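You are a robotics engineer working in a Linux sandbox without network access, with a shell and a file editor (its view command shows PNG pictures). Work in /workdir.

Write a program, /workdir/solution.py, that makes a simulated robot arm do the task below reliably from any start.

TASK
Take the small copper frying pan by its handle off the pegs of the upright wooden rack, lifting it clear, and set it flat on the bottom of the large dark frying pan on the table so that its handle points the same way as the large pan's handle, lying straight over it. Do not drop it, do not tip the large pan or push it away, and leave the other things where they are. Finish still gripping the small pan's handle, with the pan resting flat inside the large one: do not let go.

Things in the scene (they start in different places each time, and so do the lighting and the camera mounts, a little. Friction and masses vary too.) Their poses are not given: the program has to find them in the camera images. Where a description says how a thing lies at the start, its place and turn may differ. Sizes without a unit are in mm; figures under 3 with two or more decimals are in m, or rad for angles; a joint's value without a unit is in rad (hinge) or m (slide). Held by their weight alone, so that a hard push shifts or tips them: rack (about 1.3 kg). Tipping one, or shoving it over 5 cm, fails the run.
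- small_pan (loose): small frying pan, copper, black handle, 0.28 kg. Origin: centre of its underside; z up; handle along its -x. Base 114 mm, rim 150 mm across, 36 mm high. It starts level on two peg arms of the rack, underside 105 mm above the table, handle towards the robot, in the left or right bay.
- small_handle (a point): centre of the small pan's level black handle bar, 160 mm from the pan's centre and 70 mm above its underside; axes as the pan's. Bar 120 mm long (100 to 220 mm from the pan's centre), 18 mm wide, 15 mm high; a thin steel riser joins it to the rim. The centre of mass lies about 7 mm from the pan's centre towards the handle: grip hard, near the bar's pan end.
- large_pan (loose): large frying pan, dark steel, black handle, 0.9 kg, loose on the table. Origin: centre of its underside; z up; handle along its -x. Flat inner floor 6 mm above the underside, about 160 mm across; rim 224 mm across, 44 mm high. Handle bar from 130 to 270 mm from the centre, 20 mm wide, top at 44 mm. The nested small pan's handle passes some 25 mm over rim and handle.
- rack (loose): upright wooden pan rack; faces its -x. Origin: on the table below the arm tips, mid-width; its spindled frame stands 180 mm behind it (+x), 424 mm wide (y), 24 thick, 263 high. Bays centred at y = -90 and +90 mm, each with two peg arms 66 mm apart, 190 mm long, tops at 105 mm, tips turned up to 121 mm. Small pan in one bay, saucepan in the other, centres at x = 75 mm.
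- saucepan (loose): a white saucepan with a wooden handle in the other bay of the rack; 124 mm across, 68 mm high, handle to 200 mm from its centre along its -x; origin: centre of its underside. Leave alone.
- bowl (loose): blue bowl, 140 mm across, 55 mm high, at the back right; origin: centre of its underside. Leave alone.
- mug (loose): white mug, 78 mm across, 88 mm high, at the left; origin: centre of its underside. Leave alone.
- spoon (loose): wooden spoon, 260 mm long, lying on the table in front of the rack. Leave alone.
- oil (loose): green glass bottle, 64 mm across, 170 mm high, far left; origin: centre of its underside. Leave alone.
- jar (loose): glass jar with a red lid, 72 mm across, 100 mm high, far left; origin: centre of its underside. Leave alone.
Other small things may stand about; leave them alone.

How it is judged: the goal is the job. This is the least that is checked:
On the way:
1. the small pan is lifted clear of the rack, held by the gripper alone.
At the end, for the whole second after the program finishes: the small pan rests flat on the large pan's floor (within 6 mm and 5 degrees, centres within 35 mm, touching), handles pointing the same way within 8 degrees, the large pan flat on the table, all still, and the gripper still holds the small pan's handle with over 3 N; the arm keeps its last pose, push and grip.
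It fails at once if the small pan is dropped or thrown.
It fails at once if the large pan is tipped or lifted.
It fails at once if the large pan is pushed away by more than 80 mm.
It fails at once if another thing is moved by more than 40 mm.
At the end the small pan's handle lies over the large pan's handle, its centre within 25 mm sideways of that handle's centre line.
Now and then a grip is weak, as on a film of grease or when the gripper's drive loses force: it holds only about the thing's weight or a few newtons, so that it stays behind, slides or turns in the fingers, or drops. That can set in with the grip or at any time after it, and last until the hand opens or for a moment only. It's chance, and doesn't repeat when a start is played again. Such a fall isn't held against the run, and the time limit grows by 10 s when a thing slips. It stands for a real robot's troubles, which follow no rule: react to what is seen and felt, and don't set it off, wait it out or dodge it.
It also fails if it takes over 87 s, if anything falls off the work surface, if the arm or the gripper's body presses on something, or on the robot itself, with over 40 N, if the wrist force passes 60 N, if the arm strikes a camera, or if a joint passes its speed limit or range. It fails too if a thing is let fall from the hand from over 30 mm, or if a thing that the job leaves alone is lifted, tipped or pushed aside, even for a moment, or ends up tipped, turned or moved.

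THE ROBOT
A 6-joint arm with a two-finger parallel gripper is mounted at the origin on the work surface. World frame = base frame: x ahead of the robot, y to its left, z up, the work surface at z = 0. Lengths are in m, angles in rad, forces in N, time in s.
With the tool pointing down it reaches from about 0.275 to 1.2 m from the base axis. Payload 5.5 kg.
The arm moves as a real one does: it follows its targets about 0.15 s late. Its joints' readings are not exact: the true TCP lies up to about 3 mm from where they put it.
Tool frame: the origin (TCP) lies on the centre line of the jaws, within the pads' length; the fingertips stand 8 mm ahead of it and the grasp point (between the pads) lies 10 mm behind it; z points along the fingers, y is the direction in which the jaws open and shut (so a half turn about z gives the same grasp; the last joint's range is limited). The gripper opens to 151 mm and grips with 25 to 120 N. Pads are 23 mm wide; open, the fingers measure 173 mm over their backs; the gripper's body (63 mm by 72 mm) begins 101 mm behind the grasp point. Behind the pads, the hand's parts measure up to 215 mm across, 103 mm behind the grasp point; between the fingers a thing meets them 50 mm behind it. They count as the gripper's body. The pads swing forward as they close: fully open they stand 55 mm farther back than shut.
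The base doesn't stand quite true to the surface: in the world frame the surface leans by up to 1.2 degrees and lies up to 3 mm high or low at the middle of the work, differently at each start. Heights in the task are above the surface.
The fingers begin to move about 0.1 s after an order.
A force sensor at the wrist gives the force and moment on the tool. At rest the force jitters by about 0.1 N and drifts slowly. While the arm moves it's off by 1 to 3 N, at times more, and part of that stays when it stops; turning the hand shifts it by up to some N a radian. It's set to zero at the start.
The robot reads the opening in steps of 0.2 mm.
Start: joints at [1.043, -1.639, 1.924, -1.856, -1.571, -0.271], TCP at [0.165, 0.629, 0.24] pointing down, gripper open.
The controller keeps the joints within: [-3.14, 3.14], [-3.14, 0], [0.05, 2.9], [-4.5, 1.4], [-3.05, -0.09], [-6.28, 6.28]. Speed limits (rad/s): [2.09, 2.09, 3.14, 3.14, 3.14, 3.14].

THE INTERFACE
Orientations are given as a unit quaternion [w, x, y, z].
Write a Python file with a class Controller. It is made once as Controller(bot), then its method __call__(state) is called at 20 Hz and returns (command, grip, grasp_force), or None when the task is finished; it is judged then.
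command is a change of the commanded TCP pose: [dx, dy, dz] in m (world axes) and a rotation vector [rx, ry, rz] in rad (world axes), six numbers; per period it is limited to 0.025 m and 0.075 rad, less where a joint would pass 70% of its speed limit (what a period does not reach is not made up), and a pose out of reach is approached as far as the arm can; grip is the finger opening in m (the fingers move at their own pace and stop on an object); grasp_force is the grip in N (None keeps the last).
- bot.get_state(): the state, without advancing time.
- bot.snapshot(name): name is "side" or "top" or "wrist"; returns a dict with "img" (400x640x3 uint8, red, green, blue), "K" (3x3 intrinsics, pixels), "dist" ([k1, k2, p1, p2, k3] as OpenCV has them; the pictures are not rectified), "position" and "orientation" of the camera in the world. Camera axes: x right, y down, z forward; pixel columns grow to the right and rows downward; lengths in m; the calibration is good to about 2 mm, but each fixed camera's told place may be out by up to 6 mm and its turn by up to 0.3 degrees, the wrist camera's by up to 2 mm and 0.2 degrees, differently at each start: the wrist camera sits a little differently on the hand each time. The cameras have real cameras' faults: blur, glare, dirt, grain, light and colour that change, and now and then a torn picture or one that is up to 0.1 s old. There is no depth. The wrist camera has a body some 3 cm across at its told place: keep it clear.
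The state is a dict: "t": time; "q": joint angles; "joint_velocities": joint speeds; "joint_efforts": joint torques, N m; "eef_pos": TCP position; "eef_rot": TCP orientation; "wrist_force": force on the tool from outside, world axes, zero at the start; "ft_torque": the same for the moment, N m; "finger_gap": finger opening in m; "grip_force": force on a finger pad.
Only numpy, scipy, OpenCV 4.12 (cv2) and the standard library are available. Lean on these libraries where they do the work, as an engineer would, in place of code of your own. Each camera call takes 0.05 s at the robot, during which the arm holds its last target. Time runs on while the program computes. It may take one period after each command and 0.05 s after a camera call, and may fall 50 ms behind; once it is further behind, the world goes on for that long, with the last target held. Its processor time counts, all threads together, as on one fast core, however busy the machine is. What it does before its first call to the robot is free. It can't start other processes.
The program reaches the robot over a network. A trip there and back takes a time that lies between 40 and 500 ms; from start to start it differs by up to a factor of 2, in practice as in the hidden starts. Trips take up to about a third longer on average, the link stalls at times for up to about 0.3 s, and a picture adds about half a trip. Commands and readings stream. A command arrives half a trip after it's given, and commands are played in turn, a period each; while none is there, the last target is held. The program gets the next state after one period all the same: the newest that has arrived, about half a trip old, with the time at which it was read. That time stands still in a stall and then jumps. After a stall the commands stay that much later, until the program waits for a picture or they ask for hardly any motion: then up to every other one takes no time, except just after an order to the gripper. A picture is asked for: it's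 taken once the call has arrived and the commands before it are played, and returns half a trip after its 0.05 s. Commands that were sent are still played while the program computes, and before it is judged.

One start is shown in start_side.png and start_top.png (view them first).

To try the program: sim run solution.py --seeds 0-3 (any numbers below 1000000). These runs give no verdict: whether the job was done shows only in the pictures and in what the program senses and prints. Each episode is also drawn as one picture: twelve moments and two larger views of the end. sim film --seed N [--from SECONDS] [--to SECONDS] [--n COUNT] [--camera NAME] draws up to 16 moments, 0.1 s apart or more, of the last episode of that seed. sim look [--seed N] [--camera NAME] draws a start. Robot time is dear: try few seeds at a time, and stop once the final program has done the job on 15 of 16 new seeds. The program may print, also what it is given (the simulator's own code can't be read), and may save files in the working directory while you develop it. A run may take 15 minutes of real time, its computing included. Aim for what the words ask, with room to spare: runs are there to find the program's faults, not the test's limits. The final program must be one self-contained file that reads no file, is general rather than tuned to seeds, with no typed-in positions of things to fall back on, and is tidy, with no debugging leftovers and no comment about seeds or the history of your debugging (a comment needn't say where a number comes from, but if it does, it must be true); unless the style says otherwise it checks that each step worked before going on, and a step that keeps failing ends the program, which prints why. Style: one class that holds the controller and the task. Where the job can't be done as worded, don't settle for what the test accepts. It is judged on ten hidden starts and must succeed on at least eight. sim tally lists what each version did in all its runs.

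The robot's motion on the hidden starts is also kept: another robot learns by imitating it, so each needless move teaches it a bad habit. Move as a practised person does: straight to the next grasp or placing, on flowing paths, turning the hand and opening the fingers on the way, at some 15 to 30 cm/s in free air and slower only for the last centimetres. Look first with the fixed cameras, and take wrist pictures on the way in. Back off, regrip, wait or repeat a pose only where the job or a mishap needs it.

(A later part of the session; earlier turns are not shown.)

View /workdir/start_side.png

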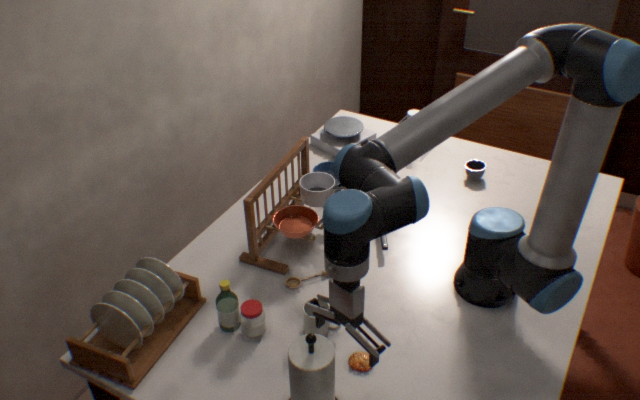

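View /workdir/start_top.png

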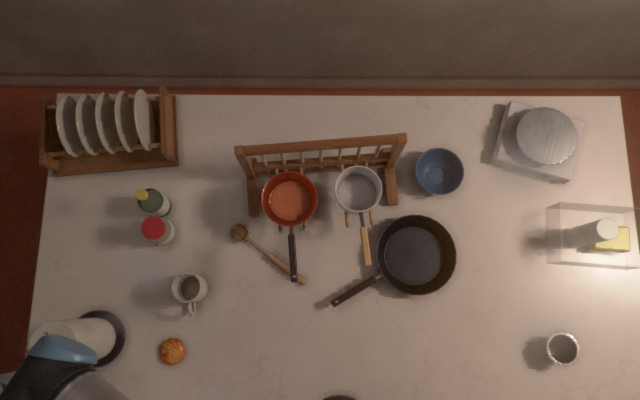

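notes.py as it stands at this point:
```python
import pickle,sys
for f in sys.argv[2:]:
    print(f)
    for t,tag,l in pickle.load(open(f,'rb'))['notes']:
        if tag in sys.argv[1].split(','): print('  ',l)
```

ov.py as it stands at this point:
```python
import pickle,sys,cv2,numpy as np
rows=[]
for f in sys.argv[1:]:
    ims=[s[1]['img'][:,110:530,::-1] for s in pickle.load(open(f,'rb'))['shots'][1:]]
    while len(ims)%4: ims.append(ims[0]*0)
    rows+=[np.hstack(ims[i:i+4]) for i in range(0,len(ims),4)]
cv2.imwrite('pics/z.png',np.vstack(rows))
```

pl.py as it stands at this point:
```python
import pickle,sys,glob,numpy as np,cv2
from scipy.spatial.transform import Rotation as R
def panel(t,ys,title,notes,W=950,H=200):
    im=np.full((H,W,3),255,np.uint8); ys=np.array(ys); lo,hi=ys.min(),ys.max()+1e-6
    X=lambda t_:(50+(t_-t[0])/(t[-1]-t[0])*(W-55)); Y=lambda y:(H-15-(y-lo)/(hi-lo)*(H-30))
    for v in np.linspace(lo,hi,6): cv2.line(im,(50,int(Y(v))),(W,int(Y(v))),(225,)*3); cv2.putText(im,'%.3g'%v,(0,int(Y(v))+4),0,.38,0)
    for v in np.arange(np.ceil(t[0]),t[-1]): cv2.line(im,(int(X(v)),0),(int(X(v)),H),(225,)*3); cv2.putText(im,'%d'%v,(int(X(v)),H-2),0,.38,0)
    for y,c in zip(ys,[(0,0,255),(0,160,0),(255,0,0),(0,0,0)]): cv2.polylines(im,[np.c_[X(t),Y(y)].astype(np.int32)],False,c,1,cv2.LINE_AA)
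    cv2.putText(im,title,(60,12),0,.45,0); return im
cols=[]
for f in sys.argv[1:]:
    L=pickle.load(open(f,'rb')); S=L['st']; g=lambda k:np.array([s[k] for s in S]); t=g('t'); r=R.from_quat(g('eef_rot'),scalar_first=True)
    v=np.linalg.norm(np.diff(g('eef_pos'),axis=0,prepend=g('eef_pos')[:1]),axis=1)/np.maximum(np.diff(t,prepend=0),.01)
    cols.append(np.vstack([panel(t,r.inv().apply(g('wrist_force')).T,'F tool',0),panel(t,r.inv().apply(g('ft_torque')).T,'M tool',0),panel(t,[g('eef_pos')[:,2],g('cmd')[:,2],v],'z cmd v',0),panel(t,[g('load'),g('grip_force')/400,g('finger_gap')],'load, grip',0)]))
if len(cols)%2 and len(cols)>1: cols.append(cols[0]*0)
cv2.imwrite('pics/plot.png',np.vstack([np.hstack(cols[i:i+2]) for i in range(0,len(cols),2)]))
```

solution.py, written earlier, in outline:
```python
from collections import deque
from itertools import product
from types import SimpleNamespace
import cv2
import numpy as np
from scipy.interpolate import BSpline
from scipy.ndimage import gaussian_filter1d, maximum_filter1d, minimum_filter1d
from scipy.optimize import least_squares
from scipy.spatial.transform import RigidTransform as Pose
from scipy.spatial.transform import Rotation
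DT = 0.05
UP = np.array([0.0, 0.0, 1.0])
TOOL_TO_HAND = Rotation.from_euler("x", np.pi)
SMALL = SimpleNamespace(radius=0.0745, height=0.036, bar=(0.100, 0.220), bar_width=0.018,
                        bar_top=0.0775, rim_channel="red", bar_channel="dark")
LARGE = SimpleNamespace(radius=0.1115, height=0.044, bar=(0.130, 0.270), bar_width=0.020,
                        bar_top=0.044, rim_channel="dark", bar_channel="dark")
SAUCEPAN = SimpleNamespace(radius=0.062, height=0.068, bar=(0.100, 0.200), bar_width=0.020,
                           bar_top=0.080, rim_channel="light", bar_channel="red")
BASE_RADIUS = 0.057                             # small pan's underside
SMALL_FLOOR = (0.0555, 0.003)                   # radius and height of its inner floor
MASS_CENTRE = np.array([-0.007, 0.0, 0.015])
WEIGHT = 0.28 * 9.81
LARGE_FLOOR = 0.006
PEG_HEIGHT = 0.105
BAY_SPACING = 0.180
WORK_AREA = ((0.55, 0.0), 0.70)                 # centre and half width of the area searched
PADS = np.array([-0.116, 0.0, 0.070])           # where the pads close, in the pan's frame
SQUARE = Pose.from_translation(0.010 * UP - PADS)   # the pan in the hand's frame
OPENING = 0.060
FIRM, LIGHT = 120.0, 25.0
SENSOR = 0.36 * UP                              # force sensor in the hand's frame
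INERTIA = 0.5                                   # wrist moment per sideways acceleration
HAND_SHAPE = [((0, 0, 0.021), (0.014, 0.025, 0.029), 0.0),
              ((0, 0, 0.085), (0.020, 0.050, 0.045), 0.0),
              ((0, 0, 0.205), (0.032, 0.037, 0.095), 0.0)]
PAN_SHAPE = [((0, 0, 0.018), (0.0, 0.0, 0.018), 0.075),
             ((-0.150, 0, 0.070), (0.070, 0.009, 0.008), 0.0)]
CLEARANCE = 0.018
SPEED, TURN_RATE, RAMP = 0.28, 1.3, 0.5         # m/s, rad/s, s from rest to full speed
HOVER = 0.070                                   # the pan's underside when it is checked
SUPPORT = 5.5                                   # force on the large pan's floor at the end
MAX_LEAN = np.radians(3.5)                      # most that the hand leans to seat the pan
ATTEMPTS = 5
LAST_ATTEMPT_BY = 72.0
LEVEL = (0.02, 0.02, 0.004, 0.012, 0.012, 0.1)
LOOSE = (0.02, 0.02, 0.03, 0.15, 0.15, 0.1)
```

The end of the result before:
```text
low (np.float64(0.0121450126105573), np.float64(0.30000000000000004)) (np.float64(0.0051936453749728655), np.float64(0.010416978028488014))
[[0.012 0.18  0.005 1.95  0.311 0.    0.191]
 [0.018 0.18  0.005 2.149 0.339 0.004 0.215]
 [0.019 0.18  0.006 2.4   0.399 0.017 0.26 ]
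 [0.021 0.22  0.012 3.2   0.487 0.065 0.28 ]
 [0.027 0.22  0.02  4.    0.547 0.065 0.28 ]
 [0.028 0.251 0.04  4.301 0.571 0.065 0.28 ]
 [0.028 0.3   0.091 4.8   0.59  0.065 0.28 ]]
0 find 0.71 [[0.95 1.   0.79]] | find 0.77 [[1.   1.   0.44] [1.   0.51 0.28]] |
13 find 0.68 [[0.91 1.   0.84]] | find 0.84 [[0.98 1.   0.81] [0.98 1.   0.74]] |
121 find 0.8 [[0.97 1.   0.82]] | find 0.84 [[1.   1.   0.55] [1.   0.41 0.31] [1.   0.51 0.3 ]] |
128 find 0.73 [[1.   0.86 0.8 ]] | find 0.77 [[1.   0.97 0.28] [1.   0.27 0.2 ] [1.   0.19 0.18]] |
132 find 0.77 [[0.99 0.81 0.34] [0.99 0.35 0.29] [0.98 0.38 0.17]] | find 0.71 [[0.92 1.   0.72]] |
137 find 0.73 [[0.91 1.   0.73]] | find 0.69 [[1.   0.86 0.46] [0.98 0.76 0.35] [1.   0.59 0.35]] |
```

```bash
cd /workdir; mv data/r_* old/; cat solution.py devtail.py > dev.py; sim run dev.py --seeds 16,17 | grep -v drawn; python3 notes.py seat data/r_* | awk 'NR%2==0 || !/seat/'
cat > inj.py <<'E'


_Dev = Controller
class Controller(_Dev):
    """Test harness: loosens the fingers and hides that from the controller."""
    t0 = None; over = False
    def note(s, tag, *a):
        if tag == TAG and s.t0 is None: s.t0 = s.state['t'] + DELAY
        super().note(tag, *a)
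    def read(s, st):
        if s.t0 is not None and st['t'] < s.until + 1 and 0.009 < st['finger_gap'] < 0.02:
            st = dict(st, grip_force=125.)
        super().read(st)
    until = 1e9; n = 0
    def __call__(s, st):
        r = super().__call__(st)
        if r and s.t0 is not None and st['t'] >= s.t0 and not s.over:
            s.n += 1
            if s.n == 1: print('INJECT', st['t'])
            if r[1] > 0 or s.n > PERIODS: s.over = True; s.until = st['t']
            else: r = (r[0], GAP, r[2])
        if r and int(st['t']*20) % 40 == 0 and False: s.save()
        return r
E
mk(){ (cat solution.py devtail.py; echo "TAG,DELAY,PERIODS,GAP=$2"; cat inj.py) > $1; }
mk i1.py "'closed',0,999,0.0177"; mk i2.py "'lifted',1.5,5,0.0177"
sim run i1.py --seeds 22 & sim run i2.py --seeds 18; wait
```

```text
seed 16: ran (15.17 s, 0.28 s of it while the program computed)
  peaks (forces smoothed over 0.04 s; joint_speed as a share of its limit): {'wrist_N': 8.87, 'joint_speed': 0.56}
  printed:
    data/r_1799219520012003265.pkl
    0.36 top [694.9  60.7 104.8][-0.1 -0.1 13.4] [ 489.8 -126.3   -0.8][-0.   0.1 80.7] [665.1 231.8 105. ][ 0.   0.  10.1]
    4.46 wrist [698.5  65.3 108.6][-0.3  0.2 13.5]
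    5.91 closed F=[-3.8  0.4  6.9] M=[-0.015  0.606 -0.021] gap=0.0123 g=108 z=0.1689
    5.91 carry 0.027 0.18
    6.57 lifted 0.008 [-0.531 -0.452 -0.217 -0.115]
    8.72 carried True [-0.091 -0.099 -0.104 -0.096]
    9.43 held [115.1  -0.1 -54.7][-0.5 -1.7  0.1] 0.896
    9.43 large 0.687 0.75 [ 3.026 -0.908  5.22 ]
    11.67 touch 0.003 19.0
    13.64 held [115.1  -0.2 -56.3][-0.4 -2.   0. ] 0.896
    13.64 large 0.627 0.667 [-0.646  0.132  1.499]
    13.64 nested [-0.025 -0.659  6.425]
    13.64 end F=[0.2 0.1 2.1] M=[0.114 0.047 0.006] gap=0.0109 g=126 z=0.0736
    Done: the small pan rests flat in the large one, still gripped.
seed 17: ran (16.39 s, 0.23 s of it while the program computed)
  peaks (forces smoothed over 0.04 s; joint_speed as a share of its limit): {'wrist_N': 6.67, 'joint_speed': 0.52}
  printed:
    data/r_1799219519895613282.pkl
    0.29 top [608.8  13.8 105.3][ 0.1 -0.1  3.9] [ 550.6 -270.8   -1.4][  -0.3    0.1 -153.6] [608.7 187.4 105. ][0.  0.  3.1]
    4.35 wrist [620.8   6.  108.3][ 0.2 -0.4  3.4]
    5.72 closed F=[-2.  -0.1  7.4] M=[0.145 0.682 0.077] gap=0.0121 g=101 z=0.1685
    5.72 carry 0.022 0.18
    6.43 lifted 0.007 [-0.454 -0.224 -0.124 -0.072]
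    10.35 carried True [-0.032 -0.029 -0.029 -0.018]
    10.95 held [114.3  -0.1 -57. ][-0.2 -0.9  0. ] 0.875
    10.95 large 0.681 0.75 [-3.078  1.188 -1.725]
    12.84 touch 0.004 11.0
    14.79 held [114.8   0.2 -57.9][-0.3 -1.1  0.1] 0.896
    14.79 large 0.554 0.667 [-0.361  0.171  0.171]
    14.79 nested [-0.247  0.314  8.625]
    14.79 end F=[-0.7 -1.1  1.6] M=[0.221 0.13  0.004] gap=0.0099 g=128 z=0.0672
    Done: the small pan rests flat in the large one, still gripped.
2 run
data/r_1799219519895613282.pkl
   12.84 seat 1.506 [18.487  9.364] [0. 0.] 5.059
   12.94 seat 3.111 [46.546 -4.012] [0.126 0.058] 5.715
   13.05 seat 5.198 [ 52.751 -20.705] [ 0.365 -0.057] 5.913
   13.13 seat 8.12 [ 55.147 -23.243] [ 0.522 -0.169] 5.973
   13.24 seat 8.964 [ 54.489 -29.851] [ 0.605 -0.259] 6.012
   13.36 seat 6.606 [ 53.43  -23.533] [ 0.671 -0.33 ] 6.011
   13.44 seat 5.082 [ 53.735 -34.382] [ 0.8  -0.35] 5.885
   13.56 seat 4.123 [41.668 -8.733] [ 0.868 -0.382] 5.79
   13.64 seat 3.15 [ 33.431 -17.12 ] [ 0.943 -0.349] 5.683
   13.75 seat 2.734 [28.956  1.684] [ 0.858 -0.348] 5.731
   13.83 seat 2.477 [  4.863 -10.036] [ 0.806 -0.334] 5.724
   13.94 seat 2.493 [25.401 -4.374] [ 0.801 -0.342] 5.694
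   14.04 seat 2.911 [ 21.4   -21.529] [ 0.833 -0.349] 5.627
   14.13 seat 3.198 [28.552 -3.126] [ 0.886 -0.378] 5.573
   14.25 seat 3.415 [ 13.432 -11.974] [ 0.884 -0.366] 5.585
   14.31 seat 3.622 [ 23.682 -24.139] [ 0.878 -0.374] 5.579
data/r_1799219520012003265.pkl
   11.69 seat 2.746 [-24.428  -3.638] [0.002 0.003] 11.785
   11.83 seat 6.072 [-39.393  13.886] [-0.073  0.021] 12.291
   11.95 seat 8.984 [-58.414  14.869] [-0.305  0.096] 12.476
   12.03 seat 10.792 [-53.015  10.383] [-0.534  0.116] 12.547
   12.12 seat 10.46 [-51.165   5.327] [-0.665  0.111] 12.608
   12.20 seat 8.405 [-45.476  -4.906] [-0.667  0.065] 12.664
   12.33 seat 5.841 [-49.246  -5.728] [-0.731  0.003] 12.596
   12.43 seat 3.735 [ -7.664 -40.415] [-0.713 -0.027] 12.504
   12.54 seat 2.55 [ 28.733 -22.181] [-0.628 -0.104] 12.41
   12.72 seat 1.78 [ 67.504 -12.266] [-0.482 -0.084] 12.299
   12.84 seat 2.19 [68.261  3.458] [-0.371 -0.039] 12.164
   12.93 seat 2.903 [-2.586 19.192] [-0.351 -0.04 ] 12.135
   13.05 seat 4.099 [-5.675 13.417] [-0.485 -0.061] 12.256
   13.09 seat 4.723 [-19.859   9.078] [-0.529 -0.075] 12.316
seed 22: ran (19.62 s, 0.28 s of it while the program computed)
  peaks (forces smoothed over 0.04 s; joint_speed as a share of its limit): {'wrist_N': 7.16, 'joint_speed': 0.58}
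  printed:
    data/r_1799219542195572491.pkl
    0.28 top [660.6 292.7 104.1][0.2 0.  3.9] [ 302.2 -317.7   -1.4][  0.2  -0.2 132.2] [665.  109.1 105. ][ 0.   0.  -0.3]
    3.63 wrist [664.4 295.4 104. ][-0.3 -0.3  4.1]
    5.07 closed F=[-0.6  0.9  5. ] M=[ 0.021 -0.204  0.006] gap=0.0109 g=127 z=0.1644
    5.07 carry 0.021 0.22
    INJECT 5.0667
    Recovering: the pan did not come up with the hand.
    6.73 findheld 0.995 [ 94.5   0.  -88.7][ 0.4 14.1 -0.1] 0.875
    6.73 slipped [ 94.5   0.  -88.7][ 0.4 14.1 -0.1]
    9.28 loose 0.926 [662.2 294.9 106.7][-0.5 -1.7  4.3] 0.979 1.0
    9.28 again [662.2 294.9 106.7][-0.5 -1.7  4.3]
    10.85 closed F=[-2.5  0.6  7.7] M=[-0.035  0.467  0.025] gap=0.0101 g=125 z=0.1671
    10.85 carry 0.025 0.22
    11.41 lifted 0.007 [-0.34  -0.322 -0.176 -0.02 ]
    15.15 carried True [0.035 0.043 0.036 0.028]
    15.77 held [117.1  -1.1 -56.4][-0.1 -2.4 -0.1] 0.698
    15.77 large 0.69 0.75 [ 0.346 -2.15   3.013]
    16.87 touch 0.008 0.0
    18.15 held [117.4  -0.9 -56.1][ 0.2 -2.8 -0.1] 0.75
    18.15 large 0.623 0.667 [-0.278  0.101  0.901]
    18.15 nested [-0.261 -0.138 12.236]
    18.15 end F=[-0.   0.4  1.8] M=[ 0.313  0.126 -0.007] gap=0.0083 g=120 z=0.0763
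    Done: the small pan rests flat in the large one, still gripped.
seed 22 drawn, picture: /workdir/pics/film_32_22.png
1 run
seed 18: ran (17.12 s, 0.26 s of it while the program computed)
  peaks (forces smoothed over 0.04 s; joint_speed as a share of its limit): {'wrist_N': 39.49, 'joint_speed': 0.38}
  printed:
    data/r_1799219541976392244.pkl
    0.28 top [619.7  54.9 106.2][ 0.2 -0.4 -5. ] [ 552.5 -361.    -1.6][  0.1   0.1 -95.1] [617.3 226.3 105. ][ 0.   0.  -6.3]
    4.18 wrist [620.6  50.9 107.7][-0.   0.1 -5.3]
    5.61 closed F=[-1.6  0.4  7.7] M=[ 0.091  0.668 -0.032] gap=0.0113 g=119 z=0.1679
    5.61 carry 0.022 0.18
    Recovering: the pan did not come up with the hand.
    6.62 findheld 0.755 [128.9  -0.4 -64.4][-0.1 -1.  -0. ] 0.688
    6.62 slipped [128.9  -0.4 -64.4][-0.1 -1.  -0. ]
    9.01 loose 0.913 [625.9  49.4 106.1][-2.6 -6.4 -4.3] 0.865 1.0
    9.01 again [625.9  49.4 106.1][-2.6 -6.4 -4.3]
    10.68 closed F=[2.6 1.7 3.4] M=[ 0.729 -0.459  0.118] gap=0.0141 g=120 z=0.1529
    10.68 carry 0.018 0.173
    11.25 lifted 0.004 [-0.423 -0.488 -0.365 -0.061]
    INJECT 12.75
    13.42 carried False [-0.352 -0.539 -0.578 -0.459]
    14.04 held [116.3   0.2 -59.2][ 0.  -0.4  0. ] 0.135
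    14.44 held [115.5  -0.3 -59.1][ 0.  -0.3 -0. ] 0.104
    Recovering: the pan slipped in the fingers.
    15.18 findheld 0.961 [  37.4    1.7 -111.7][ 0.9 43.1  0.2] 0.917
    15.18 slipped [  37.4    1.7 -111.7][ 0.9 43.1  0.2]
    15.18 carry 0.172 0.271
    Stopped: the slipped pan is caught on something.
seed 18 drawn, picture: /workdir/pics/film_31_18.png
1 run
```

```bash
cd /workdir; python3 ov.py data/r_1799219541976392244.pkl data/r_1799219542195572491.pkl; python3 pl.py data/r_1799219541976392244.pkl data/r_1799219542195572491.pkl; sim film --seed 18 --from 12.8 --to 16.5 --n 12 --camera side; python3 - <<'E'
import pickle,numpy as np
np.set_printoptions(precision=3,suppress=True,linewidth=200)
for s in pickle.load(open('data/r_1799219541976392244.pkl','rb'))['st']:
    if 5.4<s['t']<7.6 or s['t']>14.9: print('%.2f'%s['t'],s['eef_pos'],s['cmd'],s['wrist_force'],s['ft_torque'],'%.4f %.0f %.2f'%(s['finger_gap'],s['grip_force'],s['load']),s['op'])
E
```

View /workdir/pics/z.png

View /workdir/pics/film_31_18.png

```text
picture: /workdir/pics/part_2_18.png
5.44 [0.505 0.062 0.168] [0.505 0.062 0.168] [ 1.175  0.26  -0.286] [-0.013 -0.037 -0.053] 0.0349 0 -0.34 0.0
5.51 [0.505 0.062 0.168] [0.505 0.062 0.168] [ 1.444  0.254 -0.152] [-0.002 -0.036 -0.047] 0.0244 0 -0.33 0.0
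5.56 [0.505 0.062 0.168] [0.505 0.062 0.168] [-0.789  0.699  2.423] [0.242 0.551 0.008] 0.0168 25 -0.33 0.0
5.61 [0.505 0.062 0.168] [0.505 0.062 0.169] [-1.584  0.423  7.652] [ 0.091  0.668 -0.032] 0.0113 119 -0.14 0.0
5.65 [0.506 0.061 0.168] [0.505 0.062 0.17 ] [1.268 0.714 5.417] [ 0.176 -0.235 -0.046] 0.0105 127 0.08 0.0
5.70 [0.506 0.061 0.168] [0.505 0.061 0.172] [0.837 0.618 5.565] [ 0.175 -0.126 -0.05 ] 0.0105 127 0.03 0.0
5.76 [0.505 0.061 0.168] [0.505 0.061 0.174] [-1.532 -0.199  5.367] [-0.072  1.006 -0.055] 0.0105 113 -0.16 0.0
5.78 [0.505 0.061 0.168] [0.505 0.061 0.176] [-0.898 -0.285  3.527] [-0.073  0.727 -0.043] 0.0105 96 -0.04 0.0
5.81 [0.505 0.061 0.168] [0.505 0.061 0.178] [ 0.61  -0.301  2.165] [-0.232  0.185 -0.057] 0.0109 78 0.25 0.0
5.91 [0.505 0.061 0.168] [0.505 0.061 0.178] [1.274 0.373 0.626] [-0.075 -0.117 -0.07 ] 0.0174 7 0.32 0.0
5.93 [0.505 0.061 0.168] [0.505 0.061 0.178] [1.31  0.454 0.634] [ 0.052 -0.122 -0.055] 0.0174 8 -0.06 0.0
5.98 [0.505 0.062 0.168] [0.505 0.061 0.178] [1.43  1.284 0.3  ] [ 0.346 -0.175  0.027] 0.0176 8 -0.33 0.0
6.05 [0.505 0.062 0.169] [0.505 0.061 0.178] [ 1.21   1.311 -1.151] [ 0.157 -0.025  0.009] 0.0178 7 -0.43 0.0
6.12 [0.505 0.062 0.171] [0.505 0.061 0.178] [ 1.224  1.119 -0.661] [ 0.208 -0.047  0.018] 0.0178 6 -0.39 0.0
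6.15 [0.505 0.062 0.172] [0.505 0.061 0.178] [ 0.994  0.624 -0.39 ] [ 0.214 -0.054 -0.007] 0.0178 6 -0.37 0.0
6.21 [0.505 0.061 0.174] [0.504 0.061 0.177] [ 1.369  1.375 -1.208] [ 0.209 -0.049  0.01 ] 0.0178 6 -0.33 0.0
6.72 [0.505 0.061 0.177] [0.503 0.061 0.177] [ 1.582  0.926 -0.418] [ 0.215 -0.111  0.01 ] 0.0176 7 -0.39 0.0
6.78 [0.505 0.061 0.177] [0.501 0.062 0.177] [ 1.483  0.959 -0.66 ] [ 0.212 -0.101  0.02 ] 0.0176 7 -0.41 0.0
6.81 [0.505 0.061 0.177] [0.499 0.062 0.176] [ 1.641  1.012 -0.525] [ 0.231 -0.097  0.019] 0.0176 7 -0.43 0.0
6.84 [0.505 0.061 0.178] [0.496 0.062 0.176] [ 1.511  0.932 -0.624] [ 0.23  -0.121  0.027] 0.0176 7 -0.42 0.0
6.91 [0.505 0.061 0.177] [0.494 0.063 0.175] [ 1.58   1.043 -0.557] [ 0.212 -0.108  0.038] 0.0176 7 -0.42 0.0
6.96 [0.505 0.061 0.177] [0.494 0.063 0.175] [3.225 0.71  0.614] [ 0.185 -0.727 -0.001] 0.0160 30 -0.42 0.0
7.01 [0.505 0.061 0.178] [0.494 0.063 0.175] [2.083 0.89  0.633] [ 0.228 -0.358  0.007] 0.0160 30 -0.63 0.06
7.07 [0.505 0.061 0.178] [0.494 0.063 0.175] [2.127 0.499 0.436] [ 0.07  -0.436 -0.043] 0.0160 30 -0.70 0.06
7.12 [0.504 0.061 0.177] [0.494 0.063 0.175] [2.578 0.123 0.676] [-0.012 -0.499 -0.057] 0.0160 30 -0.78 0.06
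7.16 [0.503 0.061 0.177] [0.494 0.063 0.175] [2.46  0.791 1.554] [-0.031 -0.57  -0.068] 0.0160 30 -0.68 0.06
7.21 [0.501 0.062 0.177] [0.494 0.063 0.175] [2.405 0.34  2.477] [-0.045 -0.659 -0.076] 0.0160 30 -0.74 0.06
7.27 [0.499 0.062 0.177] [0.494 0.063 0.175] [ 2.076 -0.015  3.422] [-0.061 -0.721 -0.069] 0.0160 30 -0.83 0.06
7.33 [0.497 0.062 0.176] [0.494 0.063 0.175] [ 3.602 -0.726  5.262] [-0.158 -1.519 -0.094] 0.0083 121 -0.96 0.06
7.38 [0.496 0.062 0.176] [0.494 0.063 0.175] [3.306 0.036 5.464] [-0.135 -1.244 -0.073] 0.0083 120 -1.35 0.06
7.42 [0.495 0.062 0.176] [0.494 0.063 0.175] [2.551 0.238 5.05 ] [-0.064 -0.969 -0.077] 0.0137 61 -1.58 0.06
7.47 [0.495 0.063 0.176] [0.494 0.063 0.175] [ 1.109  0.81  -0.173] [ 0.     0.072 -0.03 ] 0.0212 0 -1.65 0.06
7.51 [0.494 0.063 0.176] [0.494 0.063 0.175] [1.186 0.458 0.154] [-0.007  0.03  -0.039] 0.0267 0 -1.07 0.06
7.56 [0.494 0.063 0.175] [0.494 0.063 0.177] [ 1.334  0.342 -0.243] [-0.004  0.01  -0.049] 0.0345 0 -0.65 0.06
15.21 [ 0.568 -0.233  0.191] [ 0.566 -0.232  0.187] [ 2.063  7.567 38.273] [ 1.343  0.242 -0.121] 0.0139 130 1.20 0.0
15.27 [ 0.568 -0.233  0.191] [ 0.566 -0.232  0.187] [ 2.134  7.531 38.203] [ 1.344  0.262 -0.103] 0.0139 130 1.20 0.0
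15.32 [ 0.568 -0.233  0.191] [ 0.566 -0.232  0.187] [ 2.149  7.552 38.225] [ 1.33   0.267 -0.11 ] 0.0139 130 1.20 0.0
15.36 [ 0.568 -0.233  0.191] [ 0.566 -0.232  0.187] [ 2.099  7.538 38.287] [ 1.325  0.268 -0.117] 0.0139 130 1.20 0.0
15.39 [ 0.568 -0.233  0.191] [ 0.566 -0.232  0.187] [ 2.055  7.51  38.265] [ 1.348  0.26  -0.121] 0.0139 130 1.20 0.0
15.44 [ 0.568 -0.233  0.191] [ 0.566 -0.232  0.187] [ 2.015  7.464 38.26 ] [ 1.324  0.254 -0.112] 0.0139 130 1.20 0.0
15.52 [ 0.568 -0.233  0.191] [ 0.566 -0.232  0.187] [ 2.097  7.485 38.248] [ 1.332  0.254 -0.12 ] 0.0139 130 1.19 0.0
15.56 [ 0.568 -0.233  0.191] [ 0.566 -0.232  0.187] [ 2.026  7.557 38.251] [ 1.324  0.254 -0.103] 0.0139 130 1.19 0.0
```

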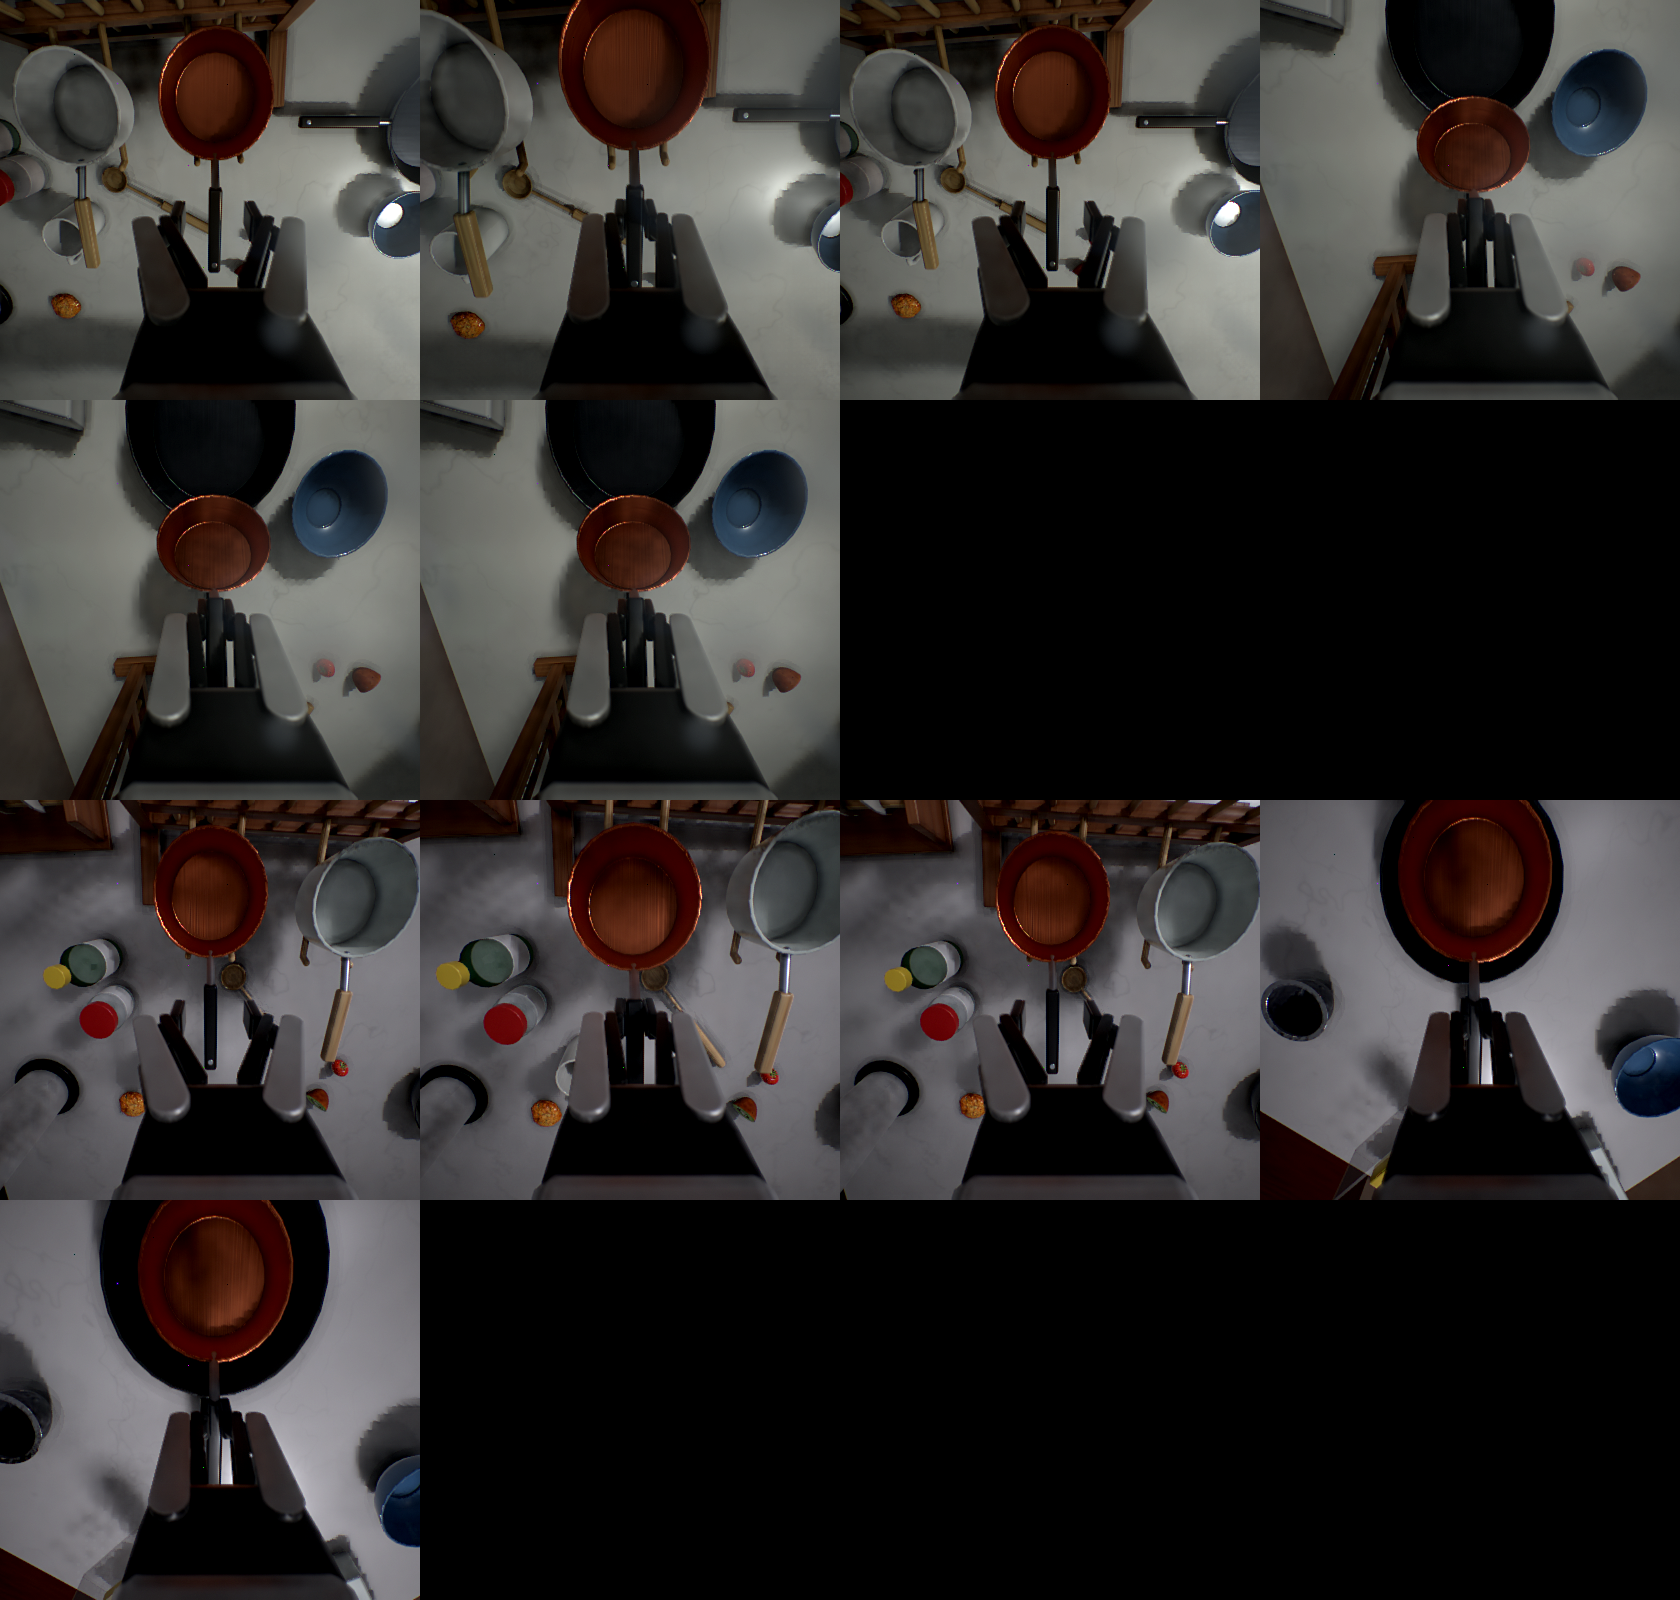

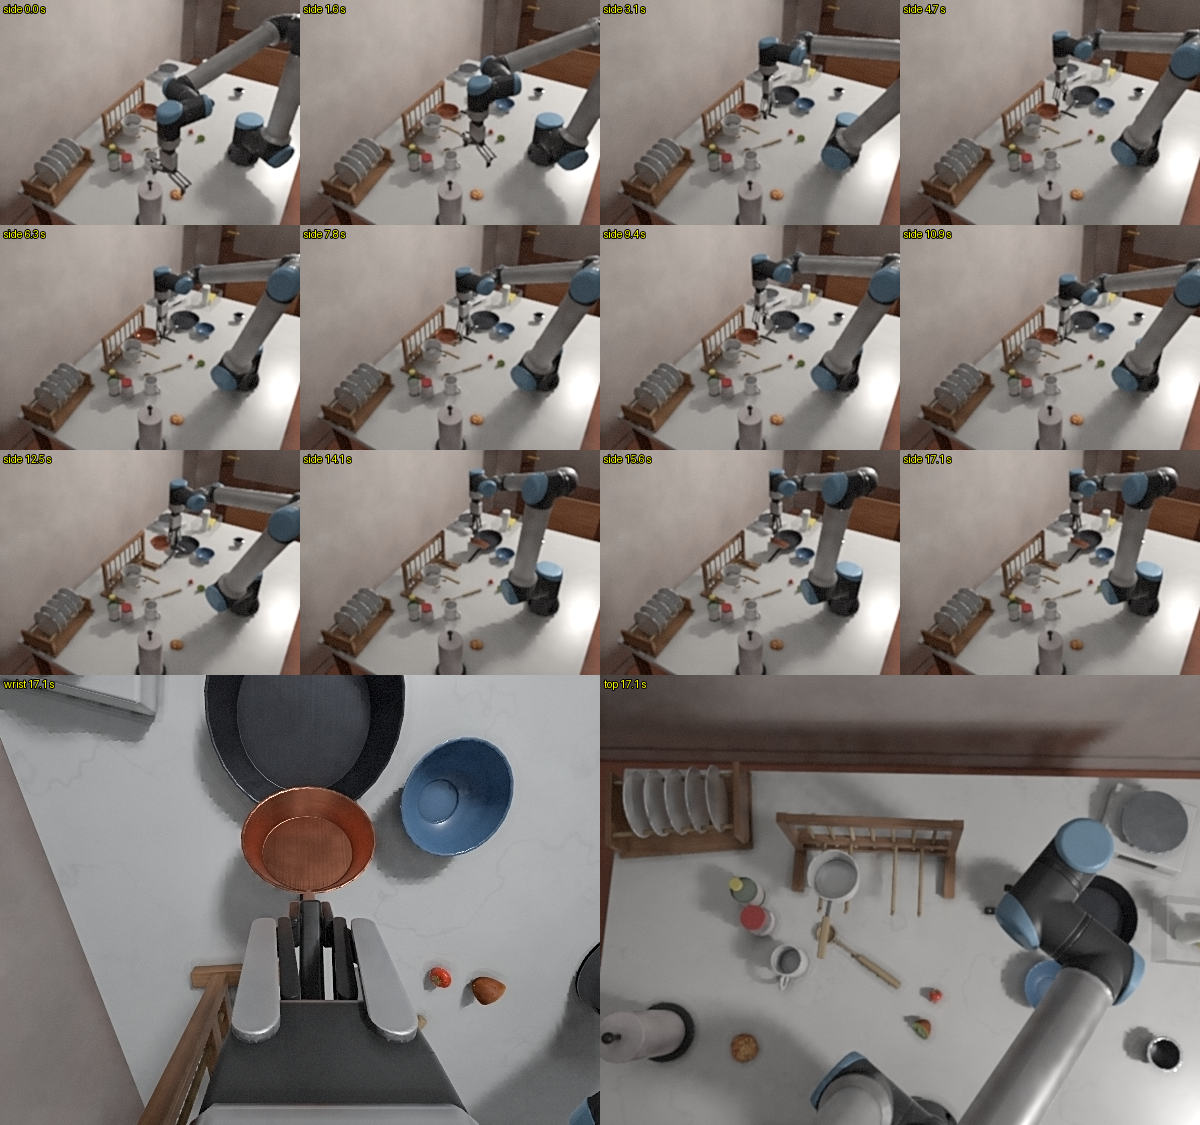

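```bash
cd /workdir; cat > t4.py <<'E'
import pickle,glob,numpy as np,solution
from solution import *
np.set_printoptions(precision=1,suppress=True,linewidth=200,sign=' ')
c=Controller(None)
c0=pickle.load(open(sorted(glob.glob('data/p_*'))[0],'rb'))
H0=Pose.from_components(c0['state']['eef_pos'],Rotation.from_quat(c0['state']['eef_rot'],scalar_first=True)*TOOL_TO_HAND)
cam=lambda s:Pose.from_components(s['position'],Rotation.from_quat(s['orientation'],scalar_first=True))
X=cam(c0['wrist']).inv()*H0
V=[]
for f in sorted(glob.glob('old/r_*')+glob.glob('data/r_*')):
    sh=[s[1] for s in pickle.load(open(f,'rb'))['shots']]
    for s in [sh[1]]+([sh[3]] if '541976' in f or '542195' in f else []):
        h=cam(s)*X; v=c.prepare(s); p=c.find(v,SMALL,.105,(h*SQUARE).translation,.04,h.rotation.as_rotvec()[2],.07); V.append((v,c.levelled(p)))
def ev(show=False):
    A=[]
    for v,p in V:
        r=c.fit(v,SMALL,p,LOOSE,windows=(3,2,2,1.5,1.5)); q=p.inv()*r.pose
        A.append([r.pose.translation[2]*1e3,r.pose.apply(PADS)[2]*1e3,*np.degrees(q.rotation.as_rotvec()[:2]),r.rim*100,r.bar*100,p.translation[2]*1e3])
    if show: print(np.array(A))
    print(np.mean(A,0),np.std(A,0))
if __name__=='__main__':
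  ev(True)
  for fl in [(.0555,.006),(.0565,.003),(.0565,.006),(.0545,.006)]:
    solution.SMALL_FLOOR=fl; print(fl,end='');ev()
  solution.SMALL_FLOOR=(.0555,.003)
  for r in (.0735,.0755):
    SMALL.radius=r; print(r,end='');ev()
E
python3 t4.py
```

```text
[[111.1 177.5   0.5  -1.8  92.7 100.  108.1]
 [107.3 180.4  -0.6   1.5  96.9  94.6 108.7]
 [108.8 178.7  -0.9  -0.1  88.5 100.  108.1]
 [107.9 178.5  -0.3   0.3  84.4 100.  107.7]
 [107.1 173.4  -0.5  -1.8  95.8 100.  103.9]
 [106.6 173.2  -0.4  -1.7  97.9 100.  104.1]
 [107.5 174.5  -1.3  -1.5  90.6 100.  105.1]
 [101.8 173.   -0.2   0.6  93.8 100.  102.7]
 [ 99.7 178.1   0.6   4.2  91.7 100.  105.2]
 [101.9 178.5  -0.    3.3  92.7 100.  105.7]
 [ 96.8 173.6  -0.3   3.4  82.3  97.3 101.1]
 [104.1 176.4   0.4   1.2  89.6 100.  103.5]
 [102.8 176.1   0.6   1.7  91.7 100.  104.5]
 [104.2 175.6   0.3   0.7  96.9 100.  105. ]
 [107.6 177.5   0.7  -0.   82.3 100.  107.2]
 [108.8 178.7  -0.9  -0.1  88.5 100.  108.1]
 [110.6 175.3  -0.6  -2.6  89.6 100.  105.7]
 [107.6 180.5  -0.5   1.4  95.8  94.6 108.5]
 [106.5 177.6  -1.1   0.6  92.7 100.  106.8]
 [102.8 179.1  -0.8   3.2  91.7 100.  106.9]]
[105.6 176.8  -0.3   0.6  91.3  99.3 105.8] [ 3.6  2.3  0.6  1.9  4.4  1.7  2.1]
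(0.0555, 0.006)[105.  176.7  -0.3   0.9  91.6  99.2 105.8] [ 3.9  2.4  0.6  2.   3.8  1.7  2.1]
(0.0565, 0.003)[104.8 176.8  -0.4   1.   93.   99.3 105.8] [ 3.8  2.4  0.6  2.   3.2  1.7  2.1]
(0.0565, 0.006)[104.1 176.7  -0.4   1.3  92.5  99.2 105.8] [ 4.   2.4  0.7  2.   3.7  1.7  2.1]
(0.0545, 0.006)[105.8 176.8  -0.1   0.5  90.5  99.5 105.8] [ 3.7  2.3  0.6  1.9  4.7  1.6  2.1]
0.0735[107.4 176.7  -0.3  -0.3  90.5  99.5 105.8] [ 3.8  2.6  0.7  1.8  4.2  1.6  2.1]
0.0755[104.1 176.5  -0.1   1.2  91.6  99.5 105.8] [ 3.1  2.3  0.6  1.6  5.4  1.6  2.1]
```

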